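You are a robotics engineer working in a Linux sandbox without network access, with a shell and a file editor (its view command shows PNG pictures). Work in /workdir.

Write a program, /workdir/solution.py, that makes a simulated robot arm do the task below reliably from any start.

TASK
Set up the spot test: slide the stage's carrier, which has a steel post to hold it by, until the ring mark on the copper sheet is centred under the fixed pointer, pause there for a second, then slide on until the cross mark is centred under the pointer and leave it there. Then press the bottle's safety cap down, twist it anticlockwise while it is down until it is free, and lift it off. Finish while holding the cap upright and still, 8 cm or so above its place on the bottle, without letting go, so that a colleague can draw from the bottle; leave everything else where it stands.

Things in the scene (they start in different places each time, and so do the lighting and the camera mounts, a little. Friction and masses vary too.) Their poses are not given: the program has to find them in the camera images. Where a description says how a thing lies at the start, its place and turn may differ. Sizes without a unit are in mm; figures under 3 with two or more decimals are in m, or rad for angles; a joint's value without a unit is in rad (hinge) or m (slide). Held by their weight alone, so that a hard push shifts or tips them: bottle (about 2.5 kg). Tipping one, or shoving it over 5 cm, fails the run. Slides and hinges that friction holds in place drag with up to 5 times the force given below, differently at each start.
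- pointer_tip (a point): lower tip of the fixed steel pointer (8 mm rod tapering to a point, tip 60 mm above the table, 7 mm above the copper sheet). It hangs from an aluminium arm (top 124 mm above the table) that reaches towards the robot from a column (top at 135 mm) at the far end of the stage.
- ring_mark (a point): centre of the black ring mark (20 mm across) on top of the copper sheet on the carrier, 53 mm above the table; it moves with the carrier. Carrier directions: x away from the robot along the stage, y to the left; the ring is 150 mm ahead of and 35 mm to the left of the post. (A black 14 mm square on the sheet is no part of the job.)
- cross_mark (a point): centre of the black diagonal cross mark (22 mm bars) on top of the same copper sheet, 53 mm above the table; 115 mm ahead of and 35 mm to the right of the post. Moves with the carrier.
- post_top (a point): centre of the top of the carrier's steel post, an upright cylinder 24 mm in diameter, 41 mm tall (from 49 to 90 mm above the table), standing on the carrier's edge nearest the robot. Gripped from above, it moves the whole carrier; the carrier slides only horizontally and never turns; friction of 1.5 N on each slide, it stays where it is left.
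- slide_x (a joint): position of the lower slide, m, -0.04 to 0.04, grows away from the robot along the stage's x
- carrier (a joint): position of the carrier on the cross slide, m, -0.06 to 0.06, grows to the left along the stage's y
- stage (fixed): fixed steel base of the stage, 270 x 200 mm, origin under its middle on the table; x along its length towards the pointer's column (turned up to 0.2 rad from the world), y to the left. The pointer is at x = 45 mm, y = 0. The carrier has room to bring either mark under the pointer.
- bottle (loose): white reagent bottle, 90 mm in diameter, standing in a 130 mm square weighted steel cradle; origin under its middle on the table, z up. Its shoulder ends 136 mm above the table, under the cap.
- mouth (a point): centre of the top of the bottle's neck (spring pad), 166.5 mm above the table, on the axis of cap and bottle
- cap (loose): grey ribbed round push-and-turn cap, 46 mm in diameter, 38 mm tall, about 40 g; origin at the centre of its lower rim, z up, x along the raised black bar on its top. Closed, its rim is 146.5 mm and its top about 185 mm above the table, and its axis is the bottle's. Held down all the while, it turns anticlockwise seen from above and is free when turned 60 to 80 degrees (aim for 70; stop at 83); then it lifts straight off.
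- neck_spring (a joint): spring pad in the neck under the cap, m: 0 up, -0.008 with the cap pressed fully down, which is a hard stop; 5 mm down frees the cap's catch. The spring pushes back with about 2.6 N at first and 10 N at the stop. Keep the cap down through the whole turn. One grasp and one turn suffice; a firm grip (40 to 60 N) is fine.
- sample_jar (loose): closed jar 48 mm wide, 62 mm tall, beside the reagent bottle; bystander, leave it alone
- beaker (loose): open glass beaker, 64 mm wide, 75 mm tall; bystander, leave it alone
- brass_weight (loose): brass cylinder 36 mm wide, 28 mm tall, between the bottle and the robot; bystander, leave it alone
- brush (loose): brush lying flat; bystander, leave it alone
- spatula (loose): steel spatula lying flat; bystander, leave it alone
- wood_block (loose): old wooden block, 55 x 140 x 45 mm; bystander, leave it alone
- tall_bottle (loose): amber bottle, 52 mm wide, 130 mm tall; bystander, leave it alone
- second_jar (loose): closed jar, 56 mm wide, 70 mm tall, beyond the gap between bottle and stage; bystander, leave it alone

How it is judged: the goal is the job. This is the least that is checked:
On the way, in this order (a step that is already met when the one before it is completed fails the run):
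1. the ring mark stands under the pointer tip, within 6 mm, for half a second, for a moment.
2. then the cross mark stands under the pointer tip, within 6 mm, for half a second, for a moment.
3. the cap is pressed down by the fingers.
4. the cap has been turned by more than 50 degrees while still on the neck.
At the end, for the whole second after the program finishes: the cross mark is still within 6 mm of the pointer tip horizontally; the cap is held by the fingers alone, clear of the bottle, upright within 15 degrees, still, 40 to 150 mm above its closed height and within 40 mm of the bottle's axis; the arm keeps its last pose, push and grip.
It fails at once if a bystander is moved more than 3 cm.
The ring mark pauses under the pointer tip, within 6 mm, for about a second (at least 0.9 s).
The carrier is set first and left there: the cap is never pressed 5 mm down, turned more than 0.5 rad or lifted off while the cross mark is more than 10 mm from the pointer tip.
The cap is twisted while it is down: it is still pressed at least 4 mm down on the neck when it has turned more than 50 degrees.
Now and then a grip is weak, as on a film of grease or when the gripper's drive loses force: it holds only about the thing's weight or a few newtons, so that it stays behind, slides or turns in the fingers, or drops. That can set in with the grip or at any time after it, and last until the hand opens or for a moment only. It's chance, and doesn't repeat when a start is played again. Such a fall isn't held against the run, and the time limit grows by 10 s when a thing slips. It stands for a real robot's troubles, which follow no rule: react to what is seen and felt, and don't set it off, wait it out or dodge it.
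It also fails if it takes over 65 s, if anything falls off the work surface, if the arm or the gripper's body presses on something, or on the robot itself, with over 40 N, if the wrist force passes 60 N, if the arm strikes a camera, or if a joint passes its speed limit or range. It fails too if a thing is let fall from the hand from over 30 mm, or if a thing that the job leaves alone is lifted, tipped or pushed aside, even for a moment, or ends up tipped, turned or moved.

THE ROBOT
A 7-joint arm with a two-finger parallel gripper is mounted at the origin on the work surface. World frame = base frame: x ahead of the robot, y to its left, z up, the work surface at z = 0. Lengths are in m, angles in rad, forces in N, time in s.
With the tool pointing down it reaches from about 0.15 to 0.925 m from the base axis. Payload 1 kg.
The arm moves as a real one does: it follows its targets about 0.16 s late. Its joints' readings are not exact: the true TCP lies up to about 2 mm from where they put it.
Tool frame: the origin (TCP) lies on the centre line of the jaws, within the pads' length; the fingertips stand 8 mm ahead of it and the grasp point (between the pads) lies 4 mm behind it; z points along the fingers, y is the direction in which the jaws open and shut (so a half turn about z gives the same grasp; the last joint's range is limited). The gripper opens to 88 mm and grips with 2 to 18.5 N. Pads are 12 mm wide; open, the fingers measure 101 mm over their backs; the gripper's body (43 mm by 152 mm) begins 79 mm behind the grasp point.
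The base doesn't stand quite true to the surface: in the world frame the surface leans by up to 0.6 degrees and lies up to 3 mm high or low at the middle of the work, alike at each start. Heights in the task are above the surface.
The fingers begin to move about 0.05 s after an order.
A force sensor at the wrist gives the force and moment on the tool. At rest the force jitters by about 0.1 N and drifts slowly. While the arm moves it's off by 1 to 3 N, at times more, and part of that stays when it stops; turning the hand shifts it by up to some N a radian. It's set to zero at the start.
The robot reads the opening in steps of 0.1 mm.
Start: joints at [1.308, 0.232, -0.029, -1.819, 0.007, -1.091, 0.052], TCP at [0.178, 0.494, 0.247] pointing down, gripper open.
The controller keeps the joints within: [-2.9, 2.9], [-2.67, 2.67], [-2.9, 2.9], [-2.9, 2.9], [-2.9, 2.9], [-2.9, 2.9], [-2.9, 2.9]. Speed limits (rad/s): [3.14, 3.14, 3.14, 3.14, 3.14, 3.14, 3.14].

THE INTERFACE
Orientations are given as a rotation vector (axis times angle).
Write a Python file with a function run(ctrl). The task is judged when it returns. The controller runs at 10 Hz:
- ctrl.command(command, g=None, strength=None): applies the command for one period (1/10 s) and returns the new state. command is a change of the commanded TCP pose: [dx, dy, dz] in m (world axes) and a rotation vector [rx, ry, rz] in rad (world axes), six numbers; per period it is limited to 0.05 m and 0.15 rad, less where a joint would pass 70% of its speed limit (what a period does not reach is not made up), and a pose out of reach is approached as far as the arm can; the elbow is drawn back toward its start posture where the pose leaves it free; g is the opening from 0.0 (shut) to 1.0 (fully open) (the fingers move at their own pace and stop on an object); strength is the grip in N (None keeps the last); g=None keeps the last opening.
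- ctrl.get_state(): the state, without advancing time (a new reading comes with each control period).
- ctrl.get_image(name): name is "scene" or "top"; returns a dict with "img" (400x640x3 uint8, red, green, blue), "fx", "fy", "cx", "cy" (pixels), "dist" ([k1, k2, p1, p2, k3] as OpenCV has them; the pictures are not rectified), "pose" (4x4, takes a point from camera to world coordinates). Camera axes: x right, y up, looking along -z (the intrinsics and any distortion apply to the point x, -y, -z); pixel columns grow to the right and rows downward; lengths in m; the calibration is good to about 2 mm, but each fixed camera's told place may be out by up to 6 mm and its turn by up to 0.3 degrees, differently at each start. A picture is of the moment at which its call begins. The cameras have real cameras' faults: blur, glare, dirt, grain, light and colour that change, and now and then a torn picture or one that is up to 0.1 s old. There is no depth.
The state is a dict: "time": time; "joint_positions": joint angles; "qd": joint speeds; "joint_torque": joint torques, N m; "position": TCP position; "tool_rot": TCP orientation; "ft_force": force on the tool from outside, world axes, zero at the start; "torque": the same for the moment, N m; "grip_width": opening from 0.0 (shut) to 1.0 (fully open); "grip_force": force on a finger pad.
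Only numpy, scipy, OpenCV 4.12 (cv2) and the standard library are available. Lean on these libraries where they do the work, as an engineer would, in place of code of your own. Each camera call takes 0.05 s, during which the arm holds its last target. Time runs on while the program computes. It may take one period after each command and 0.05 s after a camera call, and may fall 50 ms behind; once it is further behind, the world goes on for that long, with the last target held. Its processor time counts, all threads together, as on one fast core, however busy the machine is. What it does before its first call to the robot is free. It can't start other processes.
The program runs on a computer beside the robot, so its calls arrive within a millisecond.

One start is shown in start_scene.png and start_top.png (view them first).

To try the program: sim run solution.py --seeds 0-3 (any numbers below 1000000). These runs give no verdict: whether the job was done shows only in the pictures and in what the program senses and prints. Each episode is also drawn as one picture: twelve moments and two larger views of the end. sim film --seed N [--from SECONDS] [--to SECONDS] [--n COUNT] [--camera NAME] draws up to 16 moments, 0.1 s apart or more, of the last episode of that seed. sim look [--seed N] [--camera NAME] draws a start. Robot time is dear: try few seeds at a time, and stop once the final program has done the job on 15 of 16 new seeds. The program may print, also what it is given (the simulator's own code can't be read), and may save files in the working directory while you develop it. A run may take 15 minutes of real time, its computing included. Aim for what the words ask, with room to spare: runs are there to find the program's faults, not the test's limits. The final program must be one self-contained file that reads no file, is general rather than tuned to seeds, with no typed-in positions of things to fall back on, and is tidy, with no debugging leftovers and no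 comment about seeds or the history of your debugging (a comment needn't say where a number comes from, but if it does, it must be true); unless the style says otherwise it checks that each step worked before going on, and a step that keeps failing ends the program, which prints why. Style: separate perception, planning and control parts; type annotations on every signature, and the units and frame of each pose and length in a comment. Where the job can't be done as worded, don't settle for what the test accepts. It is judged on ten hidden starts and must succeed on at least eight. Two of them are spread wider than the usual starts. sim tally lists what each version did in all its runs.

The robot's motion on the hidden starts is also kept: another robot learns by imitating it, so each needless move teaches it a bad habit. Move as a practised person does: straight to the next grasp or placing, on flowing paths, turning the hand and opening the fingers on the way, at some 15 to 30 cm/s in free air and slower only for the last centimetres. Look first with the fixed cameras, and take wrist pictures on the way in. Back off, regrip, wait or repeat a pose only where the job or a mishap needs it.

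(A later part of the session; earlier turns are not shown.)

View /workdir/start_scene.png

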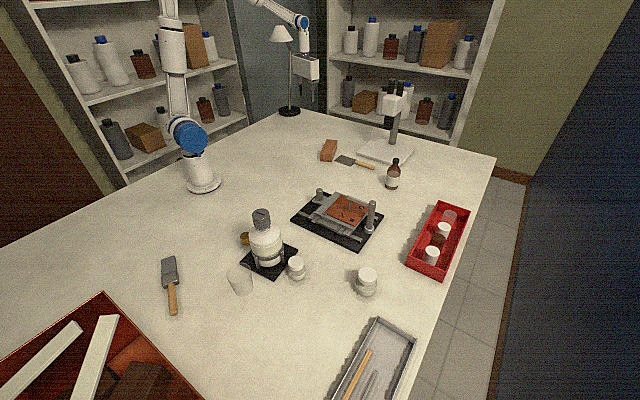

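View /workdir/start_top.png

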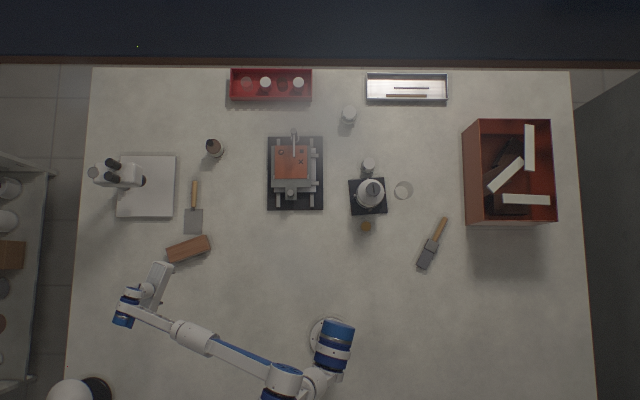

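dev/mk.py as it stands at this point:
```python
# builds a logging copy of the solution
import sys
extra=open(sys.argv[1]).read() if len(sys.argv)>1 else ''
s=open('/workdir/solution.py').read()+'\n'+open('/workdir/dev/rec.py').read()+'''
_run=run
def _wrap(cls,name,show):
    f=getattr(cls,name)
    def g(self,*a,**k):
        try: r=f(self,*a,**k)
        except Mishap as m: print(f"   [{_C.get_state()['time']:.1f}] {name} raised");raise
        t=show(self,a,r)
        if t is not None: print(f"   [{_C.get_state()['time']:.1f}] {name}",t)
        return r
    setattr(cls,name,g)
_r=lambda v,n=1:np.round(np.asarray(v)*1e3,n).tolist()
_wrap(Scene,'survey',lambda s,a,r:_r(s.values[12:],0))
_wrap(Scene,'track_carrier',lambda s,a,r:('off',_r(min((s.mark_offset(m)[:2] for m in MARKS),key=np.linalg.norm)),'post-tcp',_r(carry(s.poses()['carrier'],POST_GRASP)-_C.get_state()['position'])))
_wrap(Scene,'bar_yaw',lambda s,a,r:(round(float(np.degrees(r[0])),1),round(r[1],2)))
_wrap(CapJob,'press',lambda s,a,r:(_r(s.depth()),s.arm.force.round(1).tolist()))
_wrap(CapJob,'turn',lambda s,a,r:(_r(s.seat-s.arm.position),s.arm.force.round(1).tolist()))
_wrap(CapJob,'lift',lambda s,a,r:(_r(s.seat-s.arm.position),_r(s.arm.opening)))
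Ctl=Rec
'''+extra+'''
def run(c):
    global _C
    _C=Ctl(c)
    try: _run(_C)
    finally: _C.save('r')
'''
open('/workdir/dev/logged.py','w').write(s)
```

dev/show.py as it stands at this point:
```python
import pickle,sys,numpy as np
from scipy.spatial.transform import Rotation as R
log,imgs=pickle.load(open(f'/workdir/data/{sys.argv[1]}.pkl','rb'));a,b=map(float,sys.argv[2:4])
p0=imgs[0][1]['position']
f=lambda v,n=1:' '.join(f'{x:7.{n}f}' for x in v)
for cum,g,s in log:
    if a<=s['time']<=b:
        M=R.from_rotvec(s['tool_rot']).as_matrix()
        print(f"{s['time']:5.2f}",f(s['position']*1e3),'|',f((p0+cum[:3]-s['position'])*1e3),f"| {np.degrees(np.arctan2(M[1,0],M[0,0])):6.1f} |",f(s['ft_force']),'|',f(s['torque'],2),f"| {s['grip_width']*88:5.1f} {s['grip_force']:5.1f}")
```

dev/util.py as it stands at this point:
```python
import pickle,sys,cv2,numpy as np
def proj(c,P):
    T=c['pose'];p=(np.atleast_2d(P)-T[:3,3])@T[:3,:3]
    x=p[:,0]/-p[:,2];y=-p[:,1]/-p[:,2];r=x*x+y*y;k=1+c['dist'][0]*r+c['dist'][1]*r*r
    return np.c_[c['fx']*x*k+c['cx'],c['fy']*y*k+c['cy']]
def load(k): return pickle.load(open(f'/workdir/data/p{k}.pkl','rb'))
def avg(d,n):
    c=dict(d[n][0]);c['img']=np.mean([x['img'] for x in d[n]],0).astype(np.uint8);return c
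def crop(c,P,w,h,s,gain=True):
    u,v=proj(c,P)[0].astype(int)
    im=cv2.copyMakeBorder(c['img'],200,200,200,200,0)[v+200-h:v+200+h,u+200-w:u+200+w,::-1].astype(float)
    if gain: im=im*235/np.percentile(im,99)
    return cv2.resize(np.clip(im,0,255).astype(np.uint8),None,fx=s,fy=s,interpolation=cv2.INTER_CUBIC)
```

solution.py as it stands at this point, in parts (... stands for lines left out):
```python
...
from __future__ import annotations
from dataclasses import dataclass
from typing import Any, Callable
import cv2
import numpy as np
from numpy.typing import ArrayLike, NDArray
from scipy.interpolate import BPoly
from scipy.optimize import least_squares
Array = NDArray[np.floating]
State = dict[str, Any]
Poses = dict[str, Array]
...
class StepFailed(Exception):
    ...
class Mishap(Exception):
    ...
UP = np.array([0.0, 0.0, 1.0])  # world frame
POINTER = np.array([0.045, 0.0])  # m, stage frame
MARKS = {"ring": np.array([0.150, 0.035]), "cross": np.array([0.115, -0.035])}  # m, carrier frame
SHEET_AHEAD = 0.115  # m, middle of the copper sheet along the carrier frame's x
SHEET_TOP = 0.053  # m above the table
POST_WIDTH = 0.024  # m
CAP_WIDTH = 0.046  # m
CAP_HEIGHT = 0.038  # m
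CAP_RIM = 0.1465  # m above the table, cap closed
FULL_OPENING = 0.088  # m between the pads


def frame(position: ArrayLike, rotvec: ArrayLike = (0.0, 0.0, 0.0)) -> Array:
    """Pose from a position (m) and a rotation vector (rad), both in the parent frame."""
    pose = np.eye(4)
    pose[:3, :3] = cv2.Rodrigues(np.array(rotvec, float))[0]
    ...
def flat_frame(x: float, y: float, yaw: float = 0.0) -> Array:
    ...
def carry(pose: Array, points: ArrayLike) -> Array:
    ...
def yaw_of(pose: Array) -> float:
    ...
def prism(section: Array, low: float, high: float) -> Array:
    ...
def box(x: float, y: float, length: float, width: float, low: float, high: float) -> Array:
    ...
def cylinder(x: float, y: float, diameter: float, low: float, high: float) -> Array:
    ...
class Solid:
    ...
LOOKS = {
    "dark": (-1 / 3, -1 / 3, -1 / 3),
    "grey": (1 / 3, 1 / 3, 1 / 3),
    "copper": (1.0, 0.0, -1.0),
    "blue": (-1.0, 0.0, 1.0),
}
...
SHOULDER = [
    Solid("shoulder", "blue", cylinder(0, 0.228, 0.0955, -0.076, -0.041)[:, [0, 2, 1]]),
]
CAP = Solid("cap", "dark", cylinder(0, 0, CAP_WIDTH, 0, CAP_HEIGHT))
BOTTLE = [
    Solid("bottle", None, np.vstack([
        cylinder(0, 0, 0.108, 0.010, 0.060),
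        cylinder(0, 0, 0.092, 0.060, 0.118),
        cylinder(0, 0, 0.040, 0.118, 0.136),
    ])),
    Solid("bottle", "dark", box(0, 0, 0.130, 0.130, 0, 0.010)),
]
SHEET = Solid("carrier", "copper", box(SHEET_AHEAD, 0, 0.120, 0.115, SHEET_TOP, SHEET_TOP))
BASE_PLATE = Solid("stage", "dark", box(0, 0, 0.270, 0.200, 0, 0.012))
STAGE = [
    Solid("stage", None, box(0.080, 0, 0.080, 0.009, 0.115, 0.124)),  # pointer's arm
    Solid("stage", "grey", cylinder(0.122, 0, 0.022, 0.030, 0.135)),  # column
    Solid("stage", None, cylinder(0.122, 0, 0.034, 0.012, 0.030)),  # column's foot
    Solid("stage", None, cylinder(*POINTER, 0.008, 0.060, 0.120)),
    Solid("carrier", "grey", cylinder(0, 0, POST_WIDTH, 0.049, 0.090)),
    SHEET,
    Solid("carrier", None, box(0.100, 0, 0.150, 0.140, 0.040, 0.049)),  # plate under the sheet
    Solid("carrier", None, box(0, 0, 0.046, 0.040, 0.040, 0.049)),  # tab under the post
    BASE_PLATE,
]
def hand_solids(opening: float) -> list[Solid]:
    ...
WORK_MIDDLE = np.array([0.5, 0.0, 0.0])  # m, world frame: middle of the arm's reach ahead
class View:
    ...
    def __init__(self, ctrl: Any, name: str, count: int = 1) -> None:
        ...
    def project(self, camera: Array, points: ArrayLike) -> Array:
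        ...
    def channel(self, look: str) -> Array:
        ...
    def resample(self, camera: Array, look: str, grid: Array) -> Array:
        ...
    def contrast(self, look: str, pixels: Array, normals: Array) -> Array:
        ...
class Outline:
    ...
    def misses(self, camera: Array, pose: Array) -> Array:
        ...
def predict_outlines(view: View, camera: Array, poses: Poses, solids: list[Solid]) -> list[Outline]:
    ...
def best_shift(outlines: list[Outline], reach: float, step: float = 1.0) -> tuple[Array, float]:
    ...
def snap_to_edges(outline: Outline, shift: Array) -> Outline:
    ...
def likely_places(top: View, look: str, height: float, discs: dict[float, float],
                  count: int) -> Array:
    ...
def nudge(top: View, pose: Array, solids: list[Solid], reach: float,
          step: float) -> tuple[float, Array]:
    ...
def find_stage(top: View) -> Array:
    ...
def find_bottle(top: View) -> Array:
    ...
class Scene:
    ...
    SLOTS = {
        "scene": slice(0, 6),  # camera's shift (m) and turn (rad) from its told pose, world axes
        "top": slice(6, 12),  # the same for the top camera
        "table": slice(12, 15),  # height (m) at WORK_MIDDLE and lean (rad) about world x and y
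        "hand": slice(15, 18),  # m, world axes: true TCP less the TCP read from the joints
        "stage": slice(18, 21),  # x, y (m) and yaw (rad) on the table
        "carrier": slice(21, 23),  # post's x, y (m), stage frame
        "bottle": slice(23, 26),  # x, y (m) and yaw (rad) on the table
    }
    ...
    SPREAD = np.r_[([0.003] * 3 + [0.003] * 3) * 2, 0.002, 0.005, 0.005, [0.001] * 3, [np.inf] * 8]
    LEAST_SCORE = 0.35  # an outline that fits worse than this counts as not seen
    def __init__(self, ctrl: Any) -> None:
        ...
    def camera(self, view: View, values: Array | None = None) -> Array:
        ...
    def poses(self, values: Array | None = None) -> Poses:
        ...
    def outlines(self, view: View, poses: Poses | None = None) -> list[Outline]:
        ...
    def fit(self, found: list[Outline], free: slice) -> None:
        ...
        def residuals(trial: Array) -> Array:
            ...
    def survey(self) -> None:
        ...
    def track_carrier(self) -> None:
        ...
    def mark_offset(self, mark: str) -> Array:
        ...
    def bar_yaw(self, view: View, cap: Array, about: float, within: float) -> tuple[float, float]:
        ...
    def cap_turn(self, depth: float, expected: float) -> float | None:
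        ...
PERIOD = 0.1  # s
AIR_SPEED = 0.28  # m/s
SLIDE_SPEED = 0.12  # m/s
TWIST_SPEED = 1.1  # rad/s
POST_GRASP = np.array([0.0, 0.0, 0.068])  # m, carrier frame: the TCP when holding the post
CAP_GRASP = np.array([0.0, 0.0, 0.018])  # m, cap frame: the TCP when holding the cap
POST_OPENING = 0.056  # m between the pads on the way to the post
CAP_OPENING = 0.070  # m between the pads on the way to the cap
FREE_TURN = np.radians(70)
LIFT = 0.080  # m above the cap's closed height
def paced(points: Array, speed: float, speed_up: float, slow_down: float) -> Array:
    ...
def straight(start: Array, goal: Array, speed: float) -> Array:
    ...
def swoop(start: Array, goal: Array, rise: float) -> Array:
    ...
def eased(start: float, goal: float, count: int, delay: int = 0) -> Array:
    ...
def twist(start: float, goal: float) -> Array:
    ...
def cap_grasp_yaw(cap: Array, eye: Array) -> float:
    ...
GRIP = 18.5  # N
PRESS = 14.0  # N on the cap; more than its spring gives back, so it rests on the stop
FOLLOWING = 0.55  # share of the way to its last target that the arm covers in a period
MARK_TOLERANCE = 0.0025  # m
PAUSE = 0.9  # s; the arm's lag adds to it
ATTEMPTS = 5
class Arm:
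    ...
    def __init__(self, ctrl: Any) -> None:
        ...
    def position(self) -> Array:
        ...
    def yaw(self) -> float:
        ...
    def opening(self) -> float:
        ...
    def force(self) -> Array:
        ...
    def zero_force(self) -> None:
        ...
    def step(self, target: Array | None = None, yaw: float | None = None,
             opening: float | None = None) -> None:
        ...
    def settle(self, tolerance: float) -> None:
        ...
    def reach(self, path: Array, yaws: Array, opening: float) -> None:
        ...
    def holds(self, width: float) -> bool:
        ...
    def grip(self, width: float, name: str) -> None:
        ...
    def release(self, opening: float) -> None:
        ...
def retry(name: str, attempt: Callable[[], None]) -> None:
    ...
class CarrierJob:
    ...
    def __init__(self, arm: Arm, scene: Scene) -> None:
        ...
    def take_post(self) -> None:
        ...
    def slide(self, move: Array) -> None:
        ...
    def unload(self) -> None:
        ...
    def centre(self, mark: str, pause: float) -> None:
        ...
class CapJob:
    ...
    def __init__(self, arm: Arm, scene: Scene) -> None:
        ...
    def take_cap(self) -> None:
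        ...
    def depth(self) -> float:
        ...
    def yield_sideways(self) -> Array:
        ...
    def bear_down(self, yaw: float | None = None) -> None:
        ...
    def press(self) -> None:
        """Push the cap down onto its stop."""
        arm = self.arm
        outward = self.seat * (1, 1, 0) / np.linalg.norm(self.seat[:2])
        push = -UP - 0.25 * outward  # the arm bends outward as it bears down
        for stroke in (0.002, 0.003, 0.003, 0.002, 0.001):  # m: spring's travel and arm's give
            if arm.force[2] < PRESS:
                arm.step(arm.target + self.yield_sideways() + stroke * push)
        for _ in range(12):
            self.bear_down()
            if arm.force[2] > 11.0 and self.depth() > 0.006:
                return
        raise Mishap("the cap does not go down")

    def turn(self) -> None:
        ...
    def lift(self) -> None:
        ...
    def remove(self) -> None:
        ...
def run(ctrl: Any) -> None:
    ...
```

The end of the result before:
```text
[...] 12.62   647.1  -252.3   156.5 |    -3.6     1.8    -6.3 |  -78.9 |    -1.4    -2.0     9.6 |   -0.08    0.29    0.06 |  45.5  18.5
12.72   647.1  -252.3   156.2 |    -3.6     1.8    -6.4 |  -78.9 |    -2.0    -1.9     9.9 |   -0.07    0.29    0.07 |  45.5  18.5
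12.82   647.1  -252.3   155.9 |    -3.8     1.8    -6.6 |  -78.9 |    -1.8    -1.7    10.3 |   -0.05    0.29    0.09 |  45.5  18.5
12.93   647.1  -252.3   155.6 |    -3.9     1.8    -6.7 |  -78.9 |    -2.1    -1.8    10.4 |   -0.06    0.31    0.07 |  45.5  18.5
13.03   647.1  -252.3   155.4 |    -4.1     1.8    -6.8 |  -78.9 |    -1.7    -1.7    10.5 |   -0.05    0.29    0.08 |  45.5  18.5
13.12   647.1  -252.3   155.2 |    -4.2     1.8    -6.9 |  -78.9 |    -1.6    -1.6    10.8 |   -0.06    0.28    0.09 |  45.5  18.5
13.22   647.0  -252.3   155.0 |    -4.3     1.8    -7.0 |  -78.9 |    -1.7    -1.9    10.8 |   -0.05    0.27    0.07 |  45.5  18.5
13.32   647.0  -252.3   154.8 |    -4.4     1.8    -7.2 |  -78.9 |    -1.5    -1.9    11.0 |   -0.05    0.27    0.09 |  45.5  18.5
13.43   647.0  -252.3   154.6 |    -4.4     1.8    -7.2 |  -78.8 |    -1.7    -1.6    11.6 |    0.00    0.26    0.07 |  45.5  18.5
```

```bash
cd /workdir; python3 - <<'E'
s=open('solution.py').read()
a=s.index("        outward = self.seat");b=s.index("        for _ in range(12):\n            self.bear_down()")
s=s[:a]+'''        # The arm gives under the load, up and outward, and more so the further it reaches.
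        give = 0.009 * np.linalg.norm(self.seat[:2])  # m
        stroke = np.r_[-0.006 * self.seat[:2], -CAP_TRAVEL - give]  # m, world axes
        for share in (0.2, 0.3, 0.25, 0.17, 0.08):
            if arm.force[2] < PRESS:
                arm.step(arm.target + self.yield_sideways() + share * stroke)
'''+s[b:]
s=s.replace("FULL_OPENING =","CAP_TRAVEL = 0.008  # m down to the stop\nFULL_OPENING =")
open('solution.py','w').write(s)
E
cat > dev/x_drop.py <<'E'
class Ctl(Rec):
    n=0
    def command(s,cmd,g=None,strength=None):
        st=s.c.get_state()
        H=[.205,.225,.24,.238][int(s.imgs[0][2]['pose'][0,3]*1e8)%4] if s.imgs else 1
        if abs(st['grip_width']*88-45.5)<1 and st['grip_force']>10 and st['position'][2]>H:
            print('drop at',st['position'],st['time'])
            Rec.command(s,cmd,g=48/88)
            for i in range(3): Rec.command(s,np.zeros(6))
            for i in range(12): Rec.command(s,np.zeros(6),g=0.)
            for i in range(3): s.get_image('scene');s.get_image('top')
            raise StepFailed('test over')
        return Rec.command(s,cmd,g,strength)
E
python3 dev/mk.py dev/x_drop.py; sim run dev/logged.py --seeds 15-20 | grep -v drawn
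```

```text
seed 15: ran (19.77 s, 0.53 s of it while the program computed)
  peaks (forces smoothed over 0.04 s; joint_speed as a share of its limit): {'wrist_N': 18.33, 'joint_speed': 0.32}
  printed:
       [0.8] bar_yaw (2.8, 0.94)
       [0.8] survey [-4.0, 0.0, -3.0, 0.0, 0.0, 1.0, 548.0, 166.0, -331.0, -84.0, -9.0, 567.0, -121.0, 379.0]
       [3.9] track_carrier ('off', [-28.5, -18.9], 'post-tcp', [0.7, 2.0, 0.4])
       [5.2] track_carrier ('off', [-0.5, -0.2], 'post-tcp', [1.0, 2.0, 0.6])
       [8.1] track_carrier ('off', [-1.9, -0.7], 'post-tcp', [0.6, 2.2, 0.2])
       [11.9] press raised
    taking off the cap: the cap slipped in the fingers while pressed
       [12.6] bar_yaw (2.2, 0.94)
       [13.6] press (8.2, [-0.3, 0.3, 11.6])
       [15.2] bar_yaw (70.5, 0.8)
       [15.2] turn ([1.4, 0.0, 8.3], [-0.5, 0.4, 13.9])
    drop at [ 0.56736196 -0.11992806  0.23847824] 16.575
    Stopped: test over
    saved r 307
seed 16: ran (17.62 s, 0.53 s of it while the program computed)
  peaks (forces smoothed over 0.04 s; joint_speed as a share of its limit): {'wrist_N': 14.89, 'joint_speed': 0.31}
  printed:
       [0.8] bar_yaw (1.1, 0.95)
       [0.8] survey [-4.0, -1.0, -2.0, 0.0, 0.0, 1.0, 578.0, 146.0, 22.0, -82.0, -19.0, 670.0, -112.0, 241.0]
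       [4.1] track_carrier ('off', [-23.0, -16.9], 'post-tcp', [-0.1, 1.0, 0.4])
       [5.5] track_carrier ('off', [-0.6, -0.6], 'post-tcp', [0.4, 1.2, 0.5])
       [7.9] track_carrier ('off', [0.8, -0.0], 'post-tcp', [-0.0, 1.3, 0.4])
       [11.7] press (8.2, [-1.2, 0.7, 11.9])
       [13.2] bar_yaw (70.5, 0.76)
       [13.2] turn ([1.8, 0.2, 8.3], [-1.7, -1.0, 13.7])
    drop at [ 0.66886448 -0.11051532  0.21246462] 14.425
    Stopped: test over
    saved r 296
seed 17: ran (17.91 s, 0.51 s of it while the program computed)
  peaks (forces smoothed over 0.04 s; joint_speed as a share of its limit): {'wrist_N': 14.2, 'joint_speed': 0.32}
  printed:
       [0.8] bar_yaw (1.1, 0.95)
       [0.8] survey [-2.0, 1.0, -3.0, 0.0, 0.0, 0.0, 632.0, 50.0, -445.0, -110.0, 9.0, 565.0, -157.0, -383.0]
       [4.3] track_carrier ('off', [-14.8, -42.5], 'post-tcp', [1.1, 1.6, 0.5])
       [5.8] track_carrier ('off', [-0.7, -0.7], 'post-tcp', [1.3, 1.7, 0.5])
       [8.3] track_carrier ('off', [0.2, 0.3], 'post-tcp', [1.3, 1.7, 0.5])
       [11.9] press (7.9, [-2.4, 0.3, 12.7])
       [13.4] bar_yaw (68.8, 0.64)
       [13.4] turn ([1.2, 0.2, 7.9], [-1.6, 0.1, 12.9])
    drop at [ 0.56362116 -0.15613582  0.22592864] 14.7083
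    Stopped: test over
    saved r 925
seed 18: ran (24.85 s, 0.85 s of it while the program computed)
  peaks (forces smoothed over 0.04 s; joint_speed as a share of its limit): {'wrist_N': 16.65, 'joint_speed': 0.32}
  printed:
       [0.8] bar_yaw (1.1, 0.94)
       [0.8] survey [-2.0, -5.0, -4.0, -0.0, 0.0, 0.0, 564.0, 176.0, -329.0, -57.0, 21.0, 464.0, -301.0, -302.0]
       [4.0] track_carrier ('off', [-8.0, 16.4], 'post-tcp', [-0.1, 0.5, 0.5])
       [5.8] track_carrier ('off', [-0.6, -0.6], 'post-tcp', [0.5, 0.6, 0.6])
       [8.3] track_carrier ('off', [0.8, 0.5], 'post-tcp', [-0.4, 0.6, 0.5])
       [12.8] press (8.2, [-2.6, 1.3, 14.7])
       [14.3] bar_yaw (65.4, 0.9)
       [14.3] turn ([-0.6, -0.5, 8.2], [-1.1, 0.3, 13.8])
       [15.2] lift raised
    taking off the cap: the cap slipped out of the fingers
       [16.2] bar_yaw (64.0, 0.25)
       [16.4] bar_yaw (67.5, 0.23)
    taking off the cap: no firm grip on the cap
       [18.4] bar_yaw (62.3, 0.29)
       [18.7] bar_yaw (58.9, 0.27)
    taking off the cap: no firm grip on the cap
       [20.6] bar_yaw (58.9, 0.28)
       [20.9] bar_yaw (91.5, 0.28)
    taking off the cap: no firm grip on the cap
       [22.4] bar_yaw (46.8, 0.22)
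       [22.6] bar_yaw (43.4, 0.25)
    taking off the cap: no firm grip on the cap
    Stopped: taking off the cap failed 5 times
    saved r 273
seed 19: ran (18.39 s, 0.59 s of it while the program computed)
  peaks (forces smoothed over 0.04 s; joint_speed as a share of its limit): {'wrist_N': 14.59, 'joint_speed': 0.31}
  printed:
       [0.9] bar_yaw (-0.6, 0.96)
       [0.9] survey [-4.0, -2.0, -1.0, -0.0, -0.0, 0.0, 523.0, 130.0, -191.0, -103.0, 33.0, 580.0, -214.0, 336.0]
       [3.8] track_carrier ('off', [32.6, -4.9], 'post-tcp', [0.3, 2.0, 0.3])
       [5.8] track_carrier ('off', [-1.2, -0.3], 'post-tcp', [0.8, 1.9, 0.3])
       [8.1] track_carrier ('off', [1.0, -0.2], 'post-tcp', [0.5, 2.3, 0.3])
       [12.1] press (8.0, [-1.3, -0.4, 11.1])
       [13.7] bar_yaw (70.5, 0.9)
       [13.7] turn ([1.7, 0.4, 8.2], [-1.4, -1.1, 13.5])
    drop at [ 0.57910619 -0.21428944  0.23823549] 15.1917
    Stopped: test over
    saved r 807
seed 20: ran (18.42 s, 0.53 s of it while the program computed)
  peaks (forces smoothed over 0.04 s; joint_speed as a share of its limit): {'wrist_N': 15.79, 'joint_speed': 0.32}
  printed:
       [0.8] bar_yaw (-4.1, 0.94)
       [0.8] survey [-2.0, -2.0, -3.0, 0.0, 0.0, 0.0, 554.0, 210.0, -286.0, -96.0, -16.0, 467.0, -284.0, -41.0]
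       [3.8] track_carrier ('off', [-14.5, -17.0], 'post-tcp', [0.5, 1.2, 0.4])
       [5.3] track_carrier ('off', [-0.8, -0.1], 'post-tcp', [0.6, 1.2, 0.4])
       [7.9] track_carrier ('off', [0.5, -0.6], 'post-tcp', [0.3, 1.0, 0.4])
       [12.4] press (8.2, [-3.2, 1.1, 15.0])
       [13.9] bar_yaw (67.1, 0.93)
       [13.9] turn ([-1.6, -1.9, 8.1], [-0.3, 2.3, 13.2])
    drop at [ 0.46583365 -0.28243633  0.2332858 ] 15.225
    Stopped: test over
    saved r 569
6 run
```

```bash
cd /workdir; python3 dev/show.py r273 14 16.3; cat > dev/ends.py <<'E'
from util import *
T=[]
for f in sys.argv[1:]:
    log,imgs=pickle.load(open(f'/workdir/data/{f}.pkl','rb'))
    t=[]
    for nm in('scene','top'):
        n,st,im=[i for i in imgs if i[0]==nm][-1]
        t.append(crop(im,[*log[-1][2]['position'][:2],.12],60,65,3))
    T.append(np.vstack(t))
cv2.imwrite('pics/a.png',np.hstack(T))
E
python3 dev/ends.py r307 r296 r925 r273 r807 r569
```

View /workdir/pics/a.png

```text
14.06   463.1  -300.1   155.0 |    -4.6     1.5    -5.5 |    2.2 |    -0.9     0.2    14.9 |    0.25    0.19   -0.06 |  45.5  18.5
14.16   463.0  -300.0   155.0 |    -4.6     1.4    -5.4 |    6.3 |    -1.0     0.5    13.9 |    0.27    0.19   -0.05 |  45.5  18.5
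14.26   463.0  -299.9   155.0 |    -4.7     1.3    -5.4 |    8.5 |    -0.5     0.5    13.8 |    0.27    0.16   -0.07 |  45.5  18.5
14.41   463.0  -299.9   155.1 |    -3.6     0.8    -1.9 |    9.6 |    -0.6     0.6    13.4 |    0.22    0.16   -0.06 |  45.5  18.5
14.51   462.8  -299.8   155.6 |    -2.4     0.3     1.0 |    9.8 |     1.0    -0.7     9.3 |   -0.11   -0.09   -0.03 |  45.5  18.5
14.61   462.9  -299.8   157.7 |    -1.4    -0.2     2.4 |    9.8 |     0.3     0.1     6.7 |   -0.05   -0.00   -0.01 |  45.5  18.5
14.71   462.9  -299.8   160.0 |    -0.5    -0.6     3.6 |    9.8 |    -0.2    -0.6     4.6 |   -0.06    0.03   -0.04 |  45.5  18.5
14.81   462.9  -299.8   162.4 |    -0.4    -0.7     4.7 |    9.8 |     0.4    -0.5     2.4 |   -0.12   -0.05   -0.01 |  45.5  18.5
14.91   461.9  -298.9   164.4 |     0.5    -1.5     6.2 |    9.8 |     0.5     0.0    -1.2 |    0.02    0.01    0.00 |  45.5  18.5
15.01   461.6  -298.8   168.0 |     0.8    -1.6    10.1 |    9.8 |    -0.1    -0.1    -1.2 |    0.01   -0.01   -0.01 |  45.5  18.5
15.11   462.0  -299.2   174.8 |     0.4    -1.2    14.8 |    9.8 |     0.3    -0.6    -0.1 |    0.01    0.00   -0.01 |  45.5  18.5
15.21   462.3  -299.5   185.2 |     0.1    -1.0    19.9 |    9.8 |     0.7     0.0    -0.4 |   -0.00   -0.01   -0.02 |  45.7   7.8
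15.31   463.7  -300.4   196.5 |    -1.4     0.9   -11.3 |    9.8 |     1.0     0.0     0.6 |   -0.00   -0.01    0.00 |  49.9   0.0
15.41   464.3  -300.3   194.2 |    -2.0     0.8    -9.0 |    9.8 |     0.2    -0.1    -0.6 |   -0.01    0.01   -0.01 |  65.0   0.0
15.51   463.0  -299.2   188.5 |    -0.7    -0.3    -4.8 |    9.8 |     0.3     1.0    -0.0 |   -0.00    0.00   -0.01 |  69.4   0.0
15.61   462.8  -299.2   185.5 |    -0.4    -0.6    -5.9 |    9.8 |     0.5     0.0    -0.1 |    0.00    0.01   -0.01 |  69.9   0.0
15.71   463.0  -299.5   181.9 |    -0.4    -0.7    -8.9 |    9.8 |     1.1    -0.1    -0.3 |    0.02   -0.00   -0.02 |  69.9   0.0
15.81   463.0  -299.7   176.4 |    -0.2    -0.8    -8.7 |    9.8 |     1.3    -0.0    -0.2 |    0.00   -0.00   -0.01 |  70.0   0.0
15.91   463.9  -301.7   172.1 |    -1.0     1.0    -7.6 |    9.8 |     0.3    -2.6     5.2 |   -0.62   -0.07   -0.02 |  70.0   2.6
16.01   464.5  -304.0   169.7 |    -1.6     3.3    -6.2 |    9.7 |     1.3    -4.7     6.5 |   -1.05   -0.15   -0.02 |  70.0   3.7
16.11   464.7  -305.2   168.2 |    -1.8     4.5    -4.7 |    9.7 |     1.8    -4.6     5.9 |   -1.18   -0.21    0.02 |  70.0   3.9
```

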